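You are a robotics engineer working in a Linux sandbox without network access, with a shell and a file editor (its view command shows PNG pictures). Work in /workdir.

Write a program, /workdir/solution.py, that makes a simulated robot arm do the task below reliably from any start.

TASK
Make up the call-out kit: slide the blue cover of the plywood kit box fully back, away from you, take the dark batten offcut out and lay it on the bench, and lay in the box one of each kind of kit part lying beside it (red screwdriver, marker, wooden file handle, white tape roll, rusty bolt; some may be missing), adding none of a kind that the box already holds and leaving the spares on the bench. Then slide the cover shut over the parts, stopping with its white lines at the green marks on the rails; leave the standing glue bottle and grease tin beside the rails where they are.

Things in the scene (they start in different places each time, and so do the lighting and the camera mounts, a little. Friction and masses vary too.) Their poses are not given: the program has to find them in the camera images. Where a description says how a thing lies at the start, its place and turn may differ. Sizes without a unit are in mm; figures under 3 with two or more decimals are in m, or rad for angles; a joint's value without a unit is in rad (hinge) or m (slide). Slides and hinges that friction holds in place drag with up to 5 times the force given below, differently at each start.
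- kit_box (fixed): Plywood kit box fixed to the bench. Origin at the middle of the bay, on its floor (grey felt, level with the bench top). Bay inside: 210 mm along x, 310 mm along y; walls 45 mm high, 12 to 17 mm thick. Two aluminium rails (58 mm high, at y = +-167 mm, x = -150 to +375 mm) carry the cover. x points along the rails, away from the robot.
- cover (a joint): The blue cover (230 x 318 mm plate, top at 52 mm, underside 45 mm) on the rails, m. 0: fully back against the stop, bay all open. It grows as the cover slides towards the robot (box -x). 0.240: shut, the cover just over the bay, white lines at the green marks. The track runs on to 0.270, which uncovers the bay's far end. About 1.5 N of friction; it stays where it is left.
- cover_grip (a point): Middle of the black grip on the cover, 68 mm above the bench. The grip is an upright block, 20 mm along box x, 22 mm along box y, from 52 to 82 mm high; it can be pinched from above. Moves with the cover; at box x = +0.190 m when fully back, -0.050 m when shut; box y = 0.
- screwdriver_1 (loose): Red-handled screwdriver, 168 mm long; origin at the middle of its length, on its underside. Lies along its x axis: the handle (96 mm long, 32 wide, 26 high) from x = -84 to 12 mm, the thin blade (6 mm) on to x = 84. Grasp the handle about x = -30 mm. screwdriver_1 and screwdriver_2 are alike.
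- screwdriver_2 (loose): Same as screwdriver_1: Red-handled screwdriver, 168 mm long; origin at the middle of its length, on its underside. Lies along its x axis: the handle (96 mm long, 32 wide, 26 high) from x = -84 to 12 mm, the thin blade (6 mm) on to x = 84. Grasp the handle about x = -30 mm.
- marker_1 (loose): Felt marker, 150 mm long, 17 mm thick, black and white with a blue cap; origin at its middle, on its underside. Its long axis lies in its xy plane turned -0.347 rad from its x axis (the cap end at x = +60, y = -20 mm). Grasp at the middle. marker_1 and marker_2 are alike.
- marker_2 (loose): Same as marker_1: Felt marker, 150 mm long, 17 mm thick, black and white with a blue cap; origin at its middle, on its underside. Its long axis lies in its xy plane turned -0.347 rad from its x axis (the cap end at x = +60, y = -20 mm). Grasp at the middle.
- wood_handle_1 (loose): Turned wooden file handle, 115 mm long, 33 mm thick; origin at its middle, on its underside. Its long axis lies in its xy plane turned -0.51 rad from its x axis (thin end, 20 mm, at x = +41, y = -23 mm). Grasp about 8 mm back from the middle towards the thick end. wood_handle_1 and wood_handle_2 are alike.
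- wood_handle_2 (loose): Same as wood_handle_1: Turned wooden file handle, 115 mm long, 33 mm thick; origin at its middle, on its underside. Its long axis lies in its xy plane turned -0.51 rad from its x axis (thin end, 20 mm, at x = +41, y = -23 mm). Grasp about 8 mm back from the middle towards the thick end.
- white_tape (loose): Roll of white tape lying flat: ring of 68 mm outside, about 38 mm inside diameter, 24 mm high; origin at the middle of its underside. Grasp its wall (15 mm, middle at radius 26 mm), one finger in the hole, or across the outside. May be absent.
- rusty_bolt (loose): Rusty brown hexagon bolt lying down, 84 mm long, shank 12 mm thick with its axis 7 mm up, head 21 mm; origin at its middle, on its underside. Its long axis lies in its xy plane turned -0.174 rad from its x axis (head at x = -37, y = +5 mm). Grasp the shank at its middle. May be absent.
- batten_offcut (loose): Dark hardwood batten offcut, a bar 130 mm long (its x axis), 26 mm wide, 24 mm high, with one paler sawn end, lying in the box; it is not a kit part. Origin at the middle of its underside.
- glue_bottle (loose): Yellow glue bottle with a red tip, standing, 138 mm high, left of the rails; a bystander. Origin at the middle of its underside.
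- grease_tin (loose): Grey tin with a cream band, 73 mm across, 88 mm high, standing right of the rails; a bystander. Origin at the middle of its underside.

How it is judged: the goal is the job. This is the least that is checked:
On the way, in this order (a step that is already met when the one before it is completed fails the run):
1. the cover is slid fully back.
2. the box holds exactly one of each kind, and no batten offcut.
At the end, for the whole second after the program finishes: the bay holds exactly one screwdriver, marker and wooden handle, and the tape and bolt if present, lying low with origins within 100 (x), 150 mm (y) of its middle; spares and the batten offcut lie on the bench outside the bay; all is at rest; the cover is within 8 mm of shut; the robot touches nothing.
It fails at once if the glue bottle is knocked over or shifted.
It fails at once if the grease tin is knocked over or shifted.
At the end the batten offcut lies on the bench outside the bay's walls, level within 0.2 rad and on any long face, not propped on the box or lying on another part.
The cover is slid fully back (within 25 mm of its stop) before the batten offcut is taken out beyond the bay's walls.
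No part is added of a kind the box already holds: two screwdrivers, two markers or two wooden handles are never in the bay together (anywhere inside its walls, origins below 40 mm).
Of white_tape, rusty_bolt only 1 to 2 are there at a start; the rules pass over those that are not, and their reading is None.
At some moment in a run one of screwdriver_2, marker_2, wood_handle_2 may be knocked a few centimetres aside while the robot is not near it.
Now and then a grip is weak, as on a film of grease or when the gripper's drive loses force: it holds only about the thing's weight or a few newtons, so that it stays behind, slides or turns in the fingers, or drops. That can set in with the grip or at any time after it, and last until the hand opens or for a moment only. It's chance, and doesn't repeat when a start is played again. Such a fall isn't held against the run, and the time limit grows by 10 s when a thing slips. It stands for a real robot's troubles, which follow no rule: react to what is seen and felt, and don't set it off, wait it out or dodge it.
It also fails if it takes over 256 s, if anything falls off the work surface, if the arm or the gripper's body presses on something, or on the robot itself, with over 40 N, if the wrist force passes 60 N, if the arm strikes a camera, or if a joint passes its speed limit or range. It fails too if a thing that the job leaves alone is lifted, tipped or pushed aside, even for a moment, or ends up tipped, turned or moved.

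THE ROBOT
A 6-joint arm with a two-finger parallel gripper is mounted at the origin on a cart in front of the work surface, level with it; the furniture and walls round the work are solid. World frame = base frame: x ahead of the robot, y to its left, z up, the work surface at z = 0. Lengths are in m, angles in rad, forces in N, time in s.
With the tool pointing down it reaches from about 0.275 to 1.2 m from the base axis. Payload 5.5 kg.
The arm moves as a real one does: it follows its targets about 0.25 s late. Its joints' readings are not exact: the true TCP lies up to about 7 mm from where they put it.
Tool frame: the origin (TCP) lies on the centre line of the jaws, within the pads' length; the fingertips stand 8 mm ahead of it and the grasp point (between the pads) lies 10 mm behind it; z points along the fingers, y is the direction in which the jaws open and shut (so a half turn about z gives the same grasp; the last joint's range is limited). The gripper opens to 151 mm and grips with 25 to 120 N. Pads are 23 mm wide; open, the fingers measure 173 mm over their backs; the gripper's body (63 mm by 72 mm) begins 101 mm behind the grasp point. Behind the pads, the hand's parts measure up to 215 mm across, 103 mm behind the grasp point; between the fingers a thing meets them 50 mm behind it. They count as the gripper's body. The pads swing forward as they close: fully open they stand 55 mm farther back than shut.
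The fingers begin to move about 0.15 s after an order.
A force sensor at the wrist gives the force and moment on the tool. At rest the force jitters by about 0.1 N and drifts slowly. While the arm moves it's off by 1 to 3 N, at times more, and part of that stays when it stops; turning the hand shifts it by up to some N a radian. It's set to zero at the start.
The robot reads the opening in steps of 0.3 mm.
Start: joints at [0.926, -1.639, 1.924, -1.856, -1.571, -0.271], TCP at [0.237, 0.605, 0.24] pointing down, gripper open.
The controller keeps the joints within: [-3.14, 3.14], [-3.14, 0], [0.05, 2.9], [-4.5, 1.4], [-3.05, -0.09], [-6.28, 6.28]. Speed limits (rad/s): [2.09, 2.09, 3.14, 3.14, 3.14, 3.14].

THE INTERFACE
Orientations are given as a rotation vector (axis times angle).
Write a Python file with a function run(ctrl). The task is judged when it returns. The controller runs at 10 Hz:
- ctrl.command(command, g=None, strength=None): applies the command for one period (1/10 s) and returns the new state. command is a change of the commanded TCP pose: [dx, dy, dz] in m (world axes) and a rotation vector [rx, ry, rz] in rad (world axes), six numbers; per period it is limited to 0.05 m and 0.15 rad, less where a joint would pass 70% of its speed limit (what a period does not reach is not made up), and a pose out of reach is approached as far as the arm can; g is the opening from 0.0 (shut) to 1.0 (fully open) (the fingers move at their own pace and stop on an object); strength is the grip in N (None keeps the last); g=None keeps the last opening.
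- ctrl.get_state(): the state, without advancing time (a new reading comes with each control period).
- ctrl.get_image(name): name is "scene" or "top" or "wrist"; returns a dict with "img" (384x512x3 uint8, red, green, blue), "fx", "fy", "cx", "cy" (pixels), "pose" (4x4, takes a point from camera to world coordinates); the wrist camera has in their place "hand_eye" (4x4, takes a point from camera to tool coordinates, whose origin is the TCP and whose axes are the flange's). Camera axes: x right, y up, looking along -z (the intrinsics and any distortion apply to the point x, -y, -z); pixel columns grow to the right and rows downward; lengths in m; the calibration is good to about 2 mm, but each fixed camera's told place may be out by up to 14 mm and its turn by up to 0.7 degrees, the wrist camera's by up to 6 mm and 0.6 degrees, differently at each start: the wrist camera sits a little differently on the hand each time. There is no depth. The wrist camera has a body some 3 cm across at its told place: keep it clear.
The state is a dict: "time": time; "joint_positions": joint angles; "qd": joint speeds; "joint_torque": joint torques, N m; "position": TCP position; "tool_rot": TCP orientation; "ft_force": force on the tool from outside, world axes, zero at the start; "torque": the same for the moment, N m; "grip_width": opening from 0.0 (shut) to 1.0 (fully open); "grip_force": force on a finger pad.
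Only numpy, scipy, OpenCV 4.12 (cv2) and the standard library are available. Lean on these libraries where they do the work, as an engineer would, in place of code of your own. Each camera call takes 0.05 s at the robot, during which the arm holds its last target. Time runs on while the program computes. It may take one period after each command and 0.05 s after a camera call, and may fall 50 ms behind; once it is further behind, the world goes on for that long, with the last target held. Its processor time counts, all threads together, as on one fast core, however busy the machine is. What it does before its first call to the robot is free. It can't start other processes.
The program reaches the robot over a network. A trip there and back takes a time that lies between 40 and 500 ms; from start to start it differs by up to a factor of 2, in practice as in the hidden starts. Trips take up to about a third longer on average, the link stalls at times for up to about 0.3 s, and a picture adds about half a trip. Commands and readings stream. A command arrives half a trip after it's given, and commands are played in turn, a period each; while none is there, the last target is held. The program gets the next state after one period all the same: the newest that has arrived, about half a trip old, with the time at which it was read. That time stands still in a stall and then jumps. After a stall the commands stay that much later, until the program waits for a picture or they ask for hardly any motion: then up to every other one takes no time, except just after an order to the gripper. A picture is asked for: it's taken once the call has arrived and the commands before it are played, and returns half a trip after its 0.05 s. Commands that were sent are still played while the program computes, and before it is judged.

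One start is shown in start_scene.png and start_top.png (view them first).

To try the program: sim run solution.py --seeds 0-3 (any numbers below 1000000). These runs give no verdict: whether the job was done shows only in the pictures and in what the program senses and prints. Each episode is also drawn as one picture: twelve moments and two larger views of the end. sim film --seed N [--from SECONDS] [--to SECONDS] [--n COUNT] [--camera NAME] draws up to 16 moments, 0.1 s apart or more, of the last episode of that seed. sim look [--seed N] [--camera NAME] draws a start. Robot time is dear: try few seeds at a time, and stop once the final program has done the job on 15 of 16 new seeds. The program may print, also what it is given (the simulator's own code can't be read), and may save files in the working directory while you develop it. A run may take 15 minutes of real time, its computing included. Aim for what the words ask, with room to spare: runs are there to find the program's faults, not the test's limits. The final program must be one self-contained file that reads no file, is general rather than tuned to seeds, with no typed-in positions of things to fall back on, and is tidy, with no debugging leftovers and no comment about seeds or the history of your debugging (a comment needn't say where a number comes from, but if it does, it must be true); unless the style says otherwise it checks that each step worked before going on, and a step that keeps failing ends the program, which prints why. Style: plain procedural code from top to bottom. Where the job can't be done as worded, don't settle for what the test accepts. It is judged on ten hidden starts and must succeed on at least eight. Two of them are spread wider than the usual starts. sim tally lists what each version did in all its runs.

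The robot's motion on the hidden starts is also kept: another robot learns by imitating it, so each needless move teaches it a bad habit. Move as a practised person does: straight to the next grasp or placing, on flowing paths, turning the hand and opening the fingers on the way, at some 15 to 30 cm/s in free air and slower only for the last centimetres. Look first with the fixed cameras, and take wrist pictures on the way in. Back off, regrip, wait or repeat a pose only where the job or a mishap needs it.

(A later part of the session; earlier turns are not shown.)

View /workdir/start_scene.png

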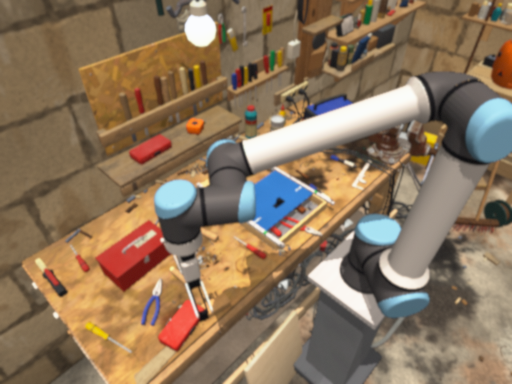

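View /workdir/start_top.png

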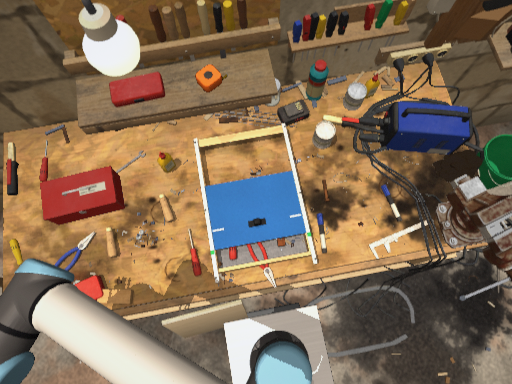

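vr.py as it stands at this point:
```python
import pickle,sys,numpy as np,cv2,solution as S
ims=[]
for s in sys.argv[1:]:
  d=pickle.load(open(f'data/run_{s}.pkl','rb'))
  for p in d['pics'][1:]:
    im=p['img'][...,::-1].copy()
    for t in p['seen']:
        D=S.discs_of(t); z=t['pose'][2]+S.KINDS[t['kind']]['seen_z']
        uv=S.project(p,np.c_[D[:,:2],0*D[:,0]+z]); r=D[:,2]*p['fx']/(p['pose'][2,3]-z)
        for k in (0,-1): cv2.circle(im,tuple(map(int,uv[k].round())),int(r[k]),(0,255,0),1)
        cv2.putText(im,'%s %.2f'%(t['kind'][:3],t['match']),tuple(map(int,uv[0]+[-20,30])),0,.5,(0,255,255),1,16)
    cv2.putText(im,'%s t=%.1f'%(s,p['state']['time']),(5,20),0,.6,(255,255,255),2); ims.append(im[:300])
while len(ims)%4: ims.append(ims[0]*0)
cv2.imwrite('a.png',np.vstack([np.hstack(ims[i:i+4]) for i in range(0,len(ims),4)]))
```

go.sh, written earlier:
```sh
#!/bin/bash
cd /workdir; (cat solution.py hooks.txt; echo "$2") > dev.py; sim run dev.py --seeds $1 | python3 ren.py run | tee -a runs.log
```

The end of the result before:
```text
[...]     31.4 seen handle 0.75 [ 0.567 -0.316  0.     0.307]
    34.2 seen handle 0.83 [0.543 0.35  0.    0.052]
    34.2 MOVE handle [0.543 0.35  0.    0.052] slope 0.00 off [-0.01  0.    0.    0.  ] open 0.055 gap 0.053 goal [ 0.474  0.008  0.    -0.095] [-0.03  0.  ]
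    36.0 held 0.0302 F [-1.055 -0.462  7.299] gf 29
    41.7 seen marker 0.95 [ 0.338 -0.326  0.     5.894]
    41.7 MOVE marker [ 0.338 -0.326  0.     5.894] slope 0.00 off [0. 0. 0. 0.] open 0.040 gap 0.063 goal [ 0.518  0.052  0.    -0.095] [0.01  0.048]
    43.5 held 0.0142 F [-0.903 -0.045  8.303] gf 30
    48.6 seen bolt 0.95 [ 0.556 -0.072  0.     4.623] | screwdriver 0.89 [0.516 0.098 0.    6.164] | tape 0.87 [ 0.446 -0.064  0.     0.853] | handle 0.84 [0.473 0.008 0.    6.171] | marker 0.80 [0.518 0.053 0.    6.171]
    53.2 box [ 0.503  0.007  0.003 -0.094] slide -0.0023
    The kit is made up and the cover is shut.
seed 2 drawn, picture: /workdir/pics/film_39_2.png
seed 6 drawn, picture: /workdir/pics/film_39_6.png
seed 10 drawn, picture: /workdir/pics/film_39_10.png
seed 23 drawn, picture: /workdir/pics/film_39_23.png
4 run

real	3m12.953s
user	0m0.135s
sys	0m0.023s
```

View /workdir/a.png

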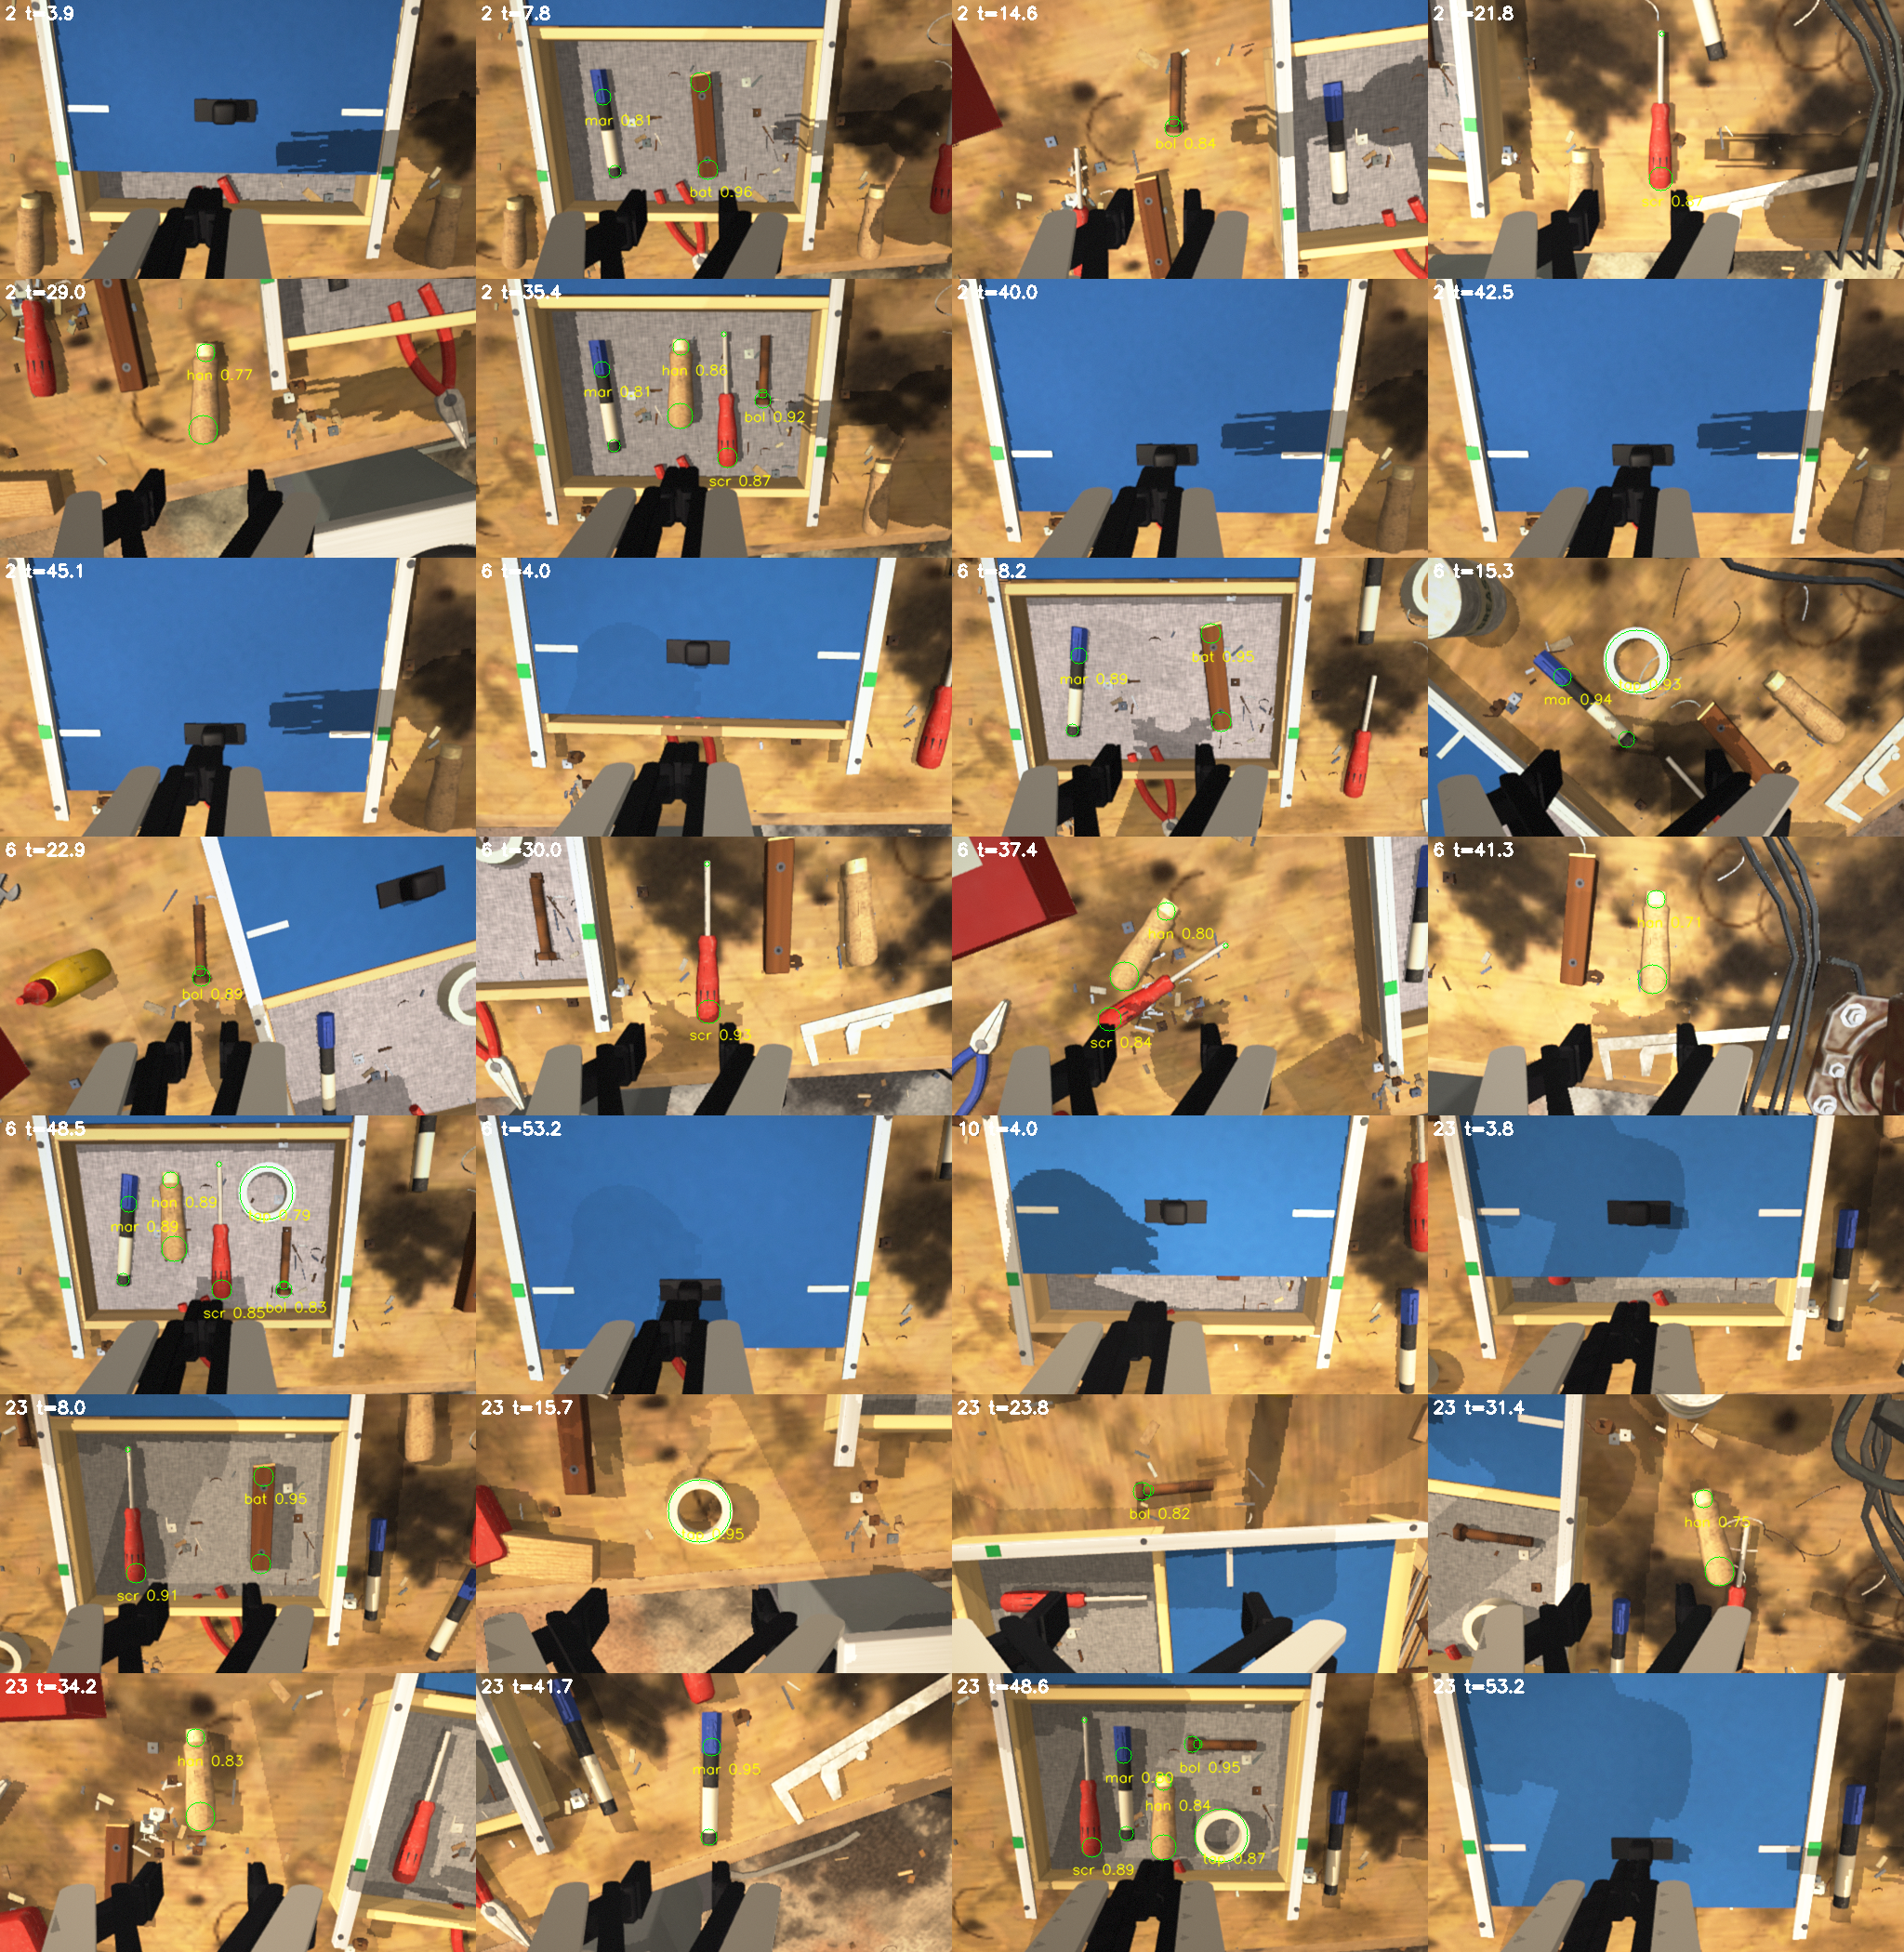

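```bash
cd /workdir; cat > t8.py <<'E'
import pickle,sys,numpy as np,cv2,solution as S
np.set_printoptions(precision=1,suppress=True,linewidth=200)
d=pickle.load(open(f'data/run_{sys.argv[1]}.pkl','rb')); a,b=map(float,sys.argv[2:4])
for p,o,st,m,c in d['log']:
    if a<st['time']<b: print('%.2f'%st['time'],p[:3]*1000,m[:3]*1000,o and round(o,3),'w%.1f'%(st['grip_width']*151),'gf%.0f'%st['grip_force'],st['ft_force'],(st['torque']*100))
E
python3 t8.py 10 4 7; echo; python3 t8.py 6 4.6 6.8; sim film --seed 10 --from 4.8 --to 6.2 --n 8 --camera wrist
```

```text
4.06 [479.8 -10.6 188. ] [477.6  -7.9 191.2] 0.0 w0.0 gf0 [ 0.1 -0.1 -0.6] [-5.7 -3.1 -0.9]
4.16 [483.9 -12.2 179. ] [478.2  -9.1 190.8] None w0.0 gf0 [-0.1  0.3  0.1] [-3.1  0.2 -0.6]
4.26 [490.7 -14.9 163.9] [479.5 -10.1 188.7] None w0.0 gf0 [-0.8  0.7  1. ] [-1.3  3.9  0. ]
4.36 [495.8 -17.  142. ] [482.4 -11.4 183.1] None w-0.0 gf0 [-0.9 -0.3  0.1] [ 0.   5.4 -0.1]
4.45 [497.4 -17.6 118.6] [486.5 -13.1 173.7] None w0.0 gf0 [-0.6 -1.5  1. ] [-0.9  0.3 -0.6]
4.55 [497.6 -17.6  96.4] [491.1 -15.  158.4] None w0.0 gf0 [-0.2 -1.   1.3] [-4.3 -5.1 -1.5]
4.66 [499.2 -17.8  80.7] [494.9 -16.6 137.6] None w0.0 gf0 [-0.3 -1.   0.6] [-4.2 -6.   0.3]
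4.76 [503.3 -18.1  72.8] [496.9 -17.3 117.3] None w0.0 gf0 [-0.2  0.6 -0.6] [-4.7 -2.4 -1.1]
4.80 [513.9 -19.1  72.5] [497.6 -17.5 109.5] None w0.0 gf0 [-0.1 -0.3 -0.2] [-3.8  1.8  0.1]
4.80 [531.2 -20.7  72.5] [497.6 -17.5 109.5] None w0.0 gf0 [-0.1 -0.3 -0.2] [-3.8  1.8  0.1]
5.06 [554.  -22.8  72.5] [506.4 -18.5  79.7] None w0.0 gf0 [ 0.5 -0.7 -0.8] [-3.1 -6.9 -1. ]
5.16 [577.4 -25.   72.5] [510.1 -18.8  76. ] None w0.0 gf0 [-1.7 -0.  -0.2] [-1.5  8.4  0.3]
5.26 [600.8 -27.1  72.5] [515.9 -19.3  74.2] None w0.0 gf2 [-4.9  0.6  2.7] [ 21.1 139.1   1.5]
5.34 [624.2 -29.3  72.5] [525.4 -20.2  73.6] None w0.0 gf2 [-4.1  1.   3.1] [ 47.8 149.1   2.2]
5.46 [646.1 -31.3  72.5] [544.8 -22.   73.4] None w0.0 gf2 [-4.2  2.1  1.6] [109.  147.9   4.6]
5.54 [661.7 -32.8  72.5] [561.4 -23.6  73.3] None w0.0 gf2 [-4.3  3.5  0.6] [134.4 147.    4.7]
5.54 [671.4 -33.7  72.5] [561.4 -23.6  73.3] None w0.0 gf2 [-4.3  3.5  0.6] [134.4 147.    4.7]
5.75 [677.4 -34.2  72.5] [607.  -27.8  73.3] None w0.0 gf2 [-3.5  4.1 -0.5] [140.1 137.9   4.2]
5.84 [679.9 -34.5  72.5] [626.4 -29.6  73.2] None w0.0 gf2 [-2.7  2.8  0.4] [127.9 123.1   5.4]
5.96 [679.9 -34.5  72.5] [647.  -31.5  73. ] None w0.0 gf2 [-2.2  3.2  1.8] [ 96.7 106.4   4.8]
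6.06 [679.9 -34.5  72.5] [660.1 -32.7  72.9] None w0.0 gf2 [-3.   2.1  3. ] [72.3 94.   3. ]

4.70 [433.8  -9.6  80.4] [429.  -10.4 140.5] None w0.0 gf0 [-0.3 -0.7  1.7] [-3.8 -4.9  0.6]
4.79 [438.   -9.8  72.7] [431.1 -10.3 121.8] None w0.0 gf0 [ 1.2 -0.7  0.1] [-3.  -1.6  0.7]
4.90 [448.6 -10.2  72.5] [433.  -10.1 101.8] None w-0.0 gf0 [ 0.   0.7 -1.7] [-2.9  4.  -0.7]
5.00 [466.1 -10.8  72.5] [435.8 -10.   88.4] None w0.0 gf0 [-0.2 -0.  -0.9] [-3.  12.8 -0.7]
5.10 [489.1 -11.6  72.5] [442.  -10.1  80.5] None w-0.0 gf0 [-0.  -1.2 -1.2] [-2.1 16.  -0.1]
5.18 [512.7 -12.5  72.5] [450.8 -10.4  77.1] None w0.0 gf2 [-8.8 -0.5  2.6] [ 22.5 236.    3. ]
5.30 [536.2 -13.3  72.5] [469.2 -11.2  75. ] None w0.0 gf2 [-4.7  1.2  2.9] [ 40.5 164.7   1.2]
5.39 [559.8 -14.2  72.5] [487.2 -12.   74.4] None w0.0 gf2 [-3.8  1.   3.6] [ 67.7 164.6   2.7]
5.50 [583.4 -15.   72.5] [510.5 -12.9  74.1] None w0.0 gf2 [-3.7  1.8  5.3] [ 92.7 165.9   3.8]
5.60 [607.  -15.8  72.5] [533.1 -13.7  73.9] None w0.0 gf2 [-4.6  2.3  4.4] [109.  163.    4.5]
5.69 [629.1 -16.6  72.5] [554.3 -14.4  73.8] None w0.0 gf2 [-5.7  4.   4.6] [118.3 162.5   3.9]
5.80 [644.9 -17.2  72.5] [579.6 -15.3  73.7] None w0.0 gf2 [-5.8  2.9  3.6] [119.6 161.    4.5]
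5.89 [654.7 -17.6  72.5] [600.3 -16.   73.5] None w0.0 gf2 [-2.7  2.   2.6] [109.6 145.1   5.8]
6.00 [660.7 -17.8  72.5] [621.7 -16.7  73.4] None w0.0 gf2 [-3.4  2.3  2.9] [ 79.  127.3   2.8]
6.09 [663.2 -17.9  72.5] [636.  -17.2  73.1] None w0.0 gf2 [-4.1  0.1  5.4] [ 44.  115.3   2. ]
6.18 [663.2 -17.9  72.5] [646.7 -17.5  72.9] None w0.0 gf2 [-3.1  0.1  3.6] [ 19.4 104.6   2.4]
6.29 [663.2 -17.9  72.5] [654.9 -17.7  72.8] None w0.0 gf1 [-2.4 -0.1  3.7] [ 0.2 96.3  1.4]
6.39 [663.2 -17.9  72.5] [659.1 -17.8  72.6] None w-0.0 gf1 [-2.8 -0.2  2.9] [-9.9 94.2  0.1]
6.49 [663.2 -17.9  75.9] [661.2 -17.9  72.6] None w-0.0 gf1 [-3.  -0.5  2.5] [-17.   94.2   0. ]
6.60 [663.2 -17.9  85.9] [662.1 -17.9  72.7] None w-0.0 gf1 [-2.8 -1.6 -1.9] [-44.1  94.7  -0.5]
6.70 [663.2 -17.9 102.6] [662.1 -17.7  74.2] 0.048 w-0.0 gf1 [-2.8 -0.1 -4. ] [-6.4 99.3  2.8]
picture: /workdir/pics/part_0_10.png
```

```bash
cd /workdir; sim film --seed 10 --from 5.8 --to 6.2 --n 4 --camera top
```

View /workdir/pics/film_39_10.png

```text
picture: /workdir/pics/part_1_10.png
```

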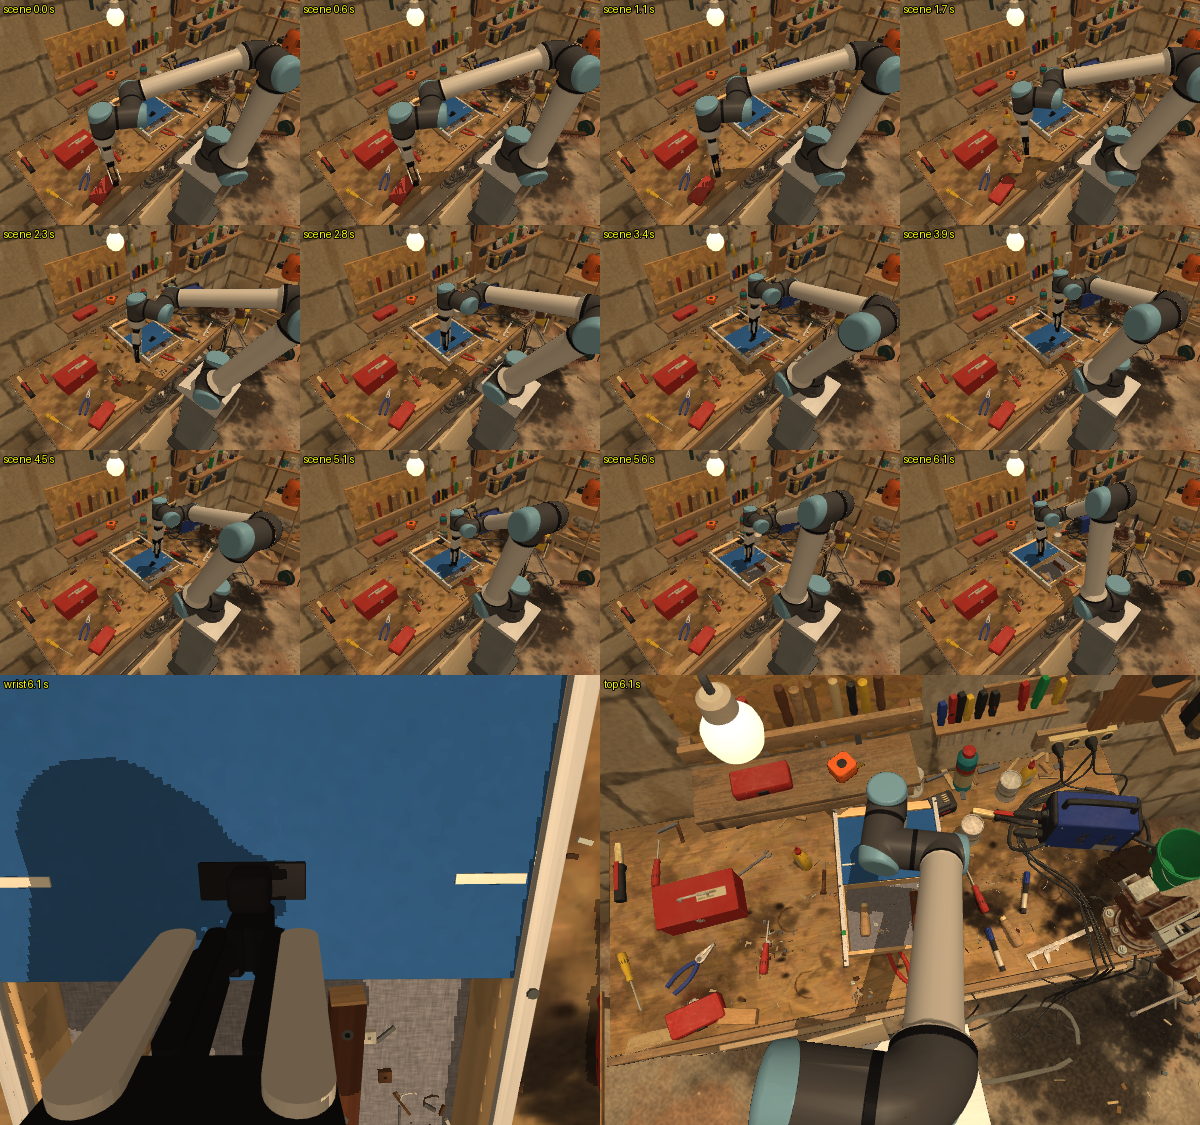

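```bash
cd /workdir; cat > creep.txt <<'E'
def open_cover(arm,world):
    box=world['box']
    travel(arm,compose(box,(0.27,-0.03,0.24,0))); hold(arm,3); wrist_view(arm)
    travel(arm,compose(box,(world['slide']-.1,0,0.19,0)))
    push_cover(arm,world,0.208); hold(arm,3); f0=arm['state']['ft_force']; d=compose(box,(1,0,0,0))-box
    for i in range(130):
        step(arm,arm['pose']+d*0.0003)
        if abs((arm['state']['ft_force']-f0)@d[:3])>9: break
    s=in_frame(box,measured_pose(arm))[0]-GRIP_X+PUSH_OFFSET; step(arm,arm['pose']-d*0.004)
    _say('CONTACT slide %.4f'%s,arm['state']['ft_force']-f0,'corners',compose(box,[(s+.115,.159,0,0),(s+.115,-.159,0,0)])[:,:2].ravel())
    _L['world']=world
    travel(arm,compose(box,(0.1,-0.02,0.22,0))); hold(arm,3); _say(cover_seen_at(wrist_view(arm),box))
    raise RuntimeError('probe')
E
./go.sh 10,0,9,13 "$(cat creep.txt)" | grep -v seen | cut -c1-200; python3 vr.py 10 0 9 13
```

View /workdir/a.png

```text
seed 10: ran (17.77 s, 0.18 s of it while the program computed)
  peaks (forces smoothed over 0.04 s; joint_speed as a share of its limit): {'wrist_N': 21.16, 'joint_speed': 0.27}
  printed:
    0.2 box [ 0.515 -0.013 -0.014 -0.088] slide 0.0678
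    4.1 box [ 0.515 -0.019 -0.001 -0.091] slide 0.0696
    14.9 CONTACT slide 0.2199 [-12.429   2.359  11.864] corners [ 0.863  0.109  0.834 -0.208]
    16.4 cover at 0.2200000000000002
    16.4 0.2200000000000002
    Stopped: probe
seed 0: ran (23.89 s, 0.21 s of it while the program computed)
  peaks (forces smoothed over 0.04 s; joint_speed as a share of its limit): {'wrist_N': 29.87, 'joint_speed': 0.3}
  printed:
    0.2 box [ 0.508 -0.016 -0.    -0.125] slide 0.0375
    3.9 box [ 0.502 -0.014 -0.001 -0.124] slide 0.0393
    20.7 CONTACT slide 0.2372 [-13.528   2.849  12.674] corners [ 0.871  0.1    0.832 -0.215]
    22.6 cover at 0.2380000000000002
    22.6 0.2380000000000002
    Stopped: probe
seed 9: ran (24.45 s, 0.25 s of it while the program computed)
  peaks (forces smoothed over 0.04 s; joint_speed as a share of its limit): {'wrist_N': 26.31, 'joint_speed': 0.29}
  printed:
    0.2 box [ 0.524 -0.009 -0.     0.061] slide 0.0477
    4.0 box [ 0.513 -0.016 -0.     0.062] slide 0.0494
    21.4 CONTACT slide 0.2393 [-13.847   0.705  12.938] corners [ 0.857  0.165  0.876 -0.152]
    23.1 cover at 0.24100000000000021
    23.1 0.24100000000000021
    Stopped: probe
seed 13: ran (23.59 s, 0.16 s of it while the program computed)
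  peaks (forces smoothed over 0.04 s; joint_speed as a share of its limit): {'wrist_N': 27.28, 'joint_speed': 0.25}
  printed:
    0.2 box [ 0.523  0.029  0.    -0.061] slide 0.1124
    3.8 box [ 0.513  0.019 -0.    -0.061] slide 0.1135
    20.5 CONTACT slide 0.2393 [-14.858   1.643  14.9  ] corners [ 0.876  0.156  0.856 -0.161]
    22.3 cover at 0.24200000000000021
    22.3 0.24200000000000021
    Stopped: probe
seed 0 drawn, picture: /workdir/pics/film_43_0.png
seed 9 drawn, picture: /workdir/pics/film_43_9.png
seed 10 drawn, picture: /workdir/pics/film_43_10.png
seed 13 drawn, picture: /workdir/pics/film_43_13.png
4 run
```

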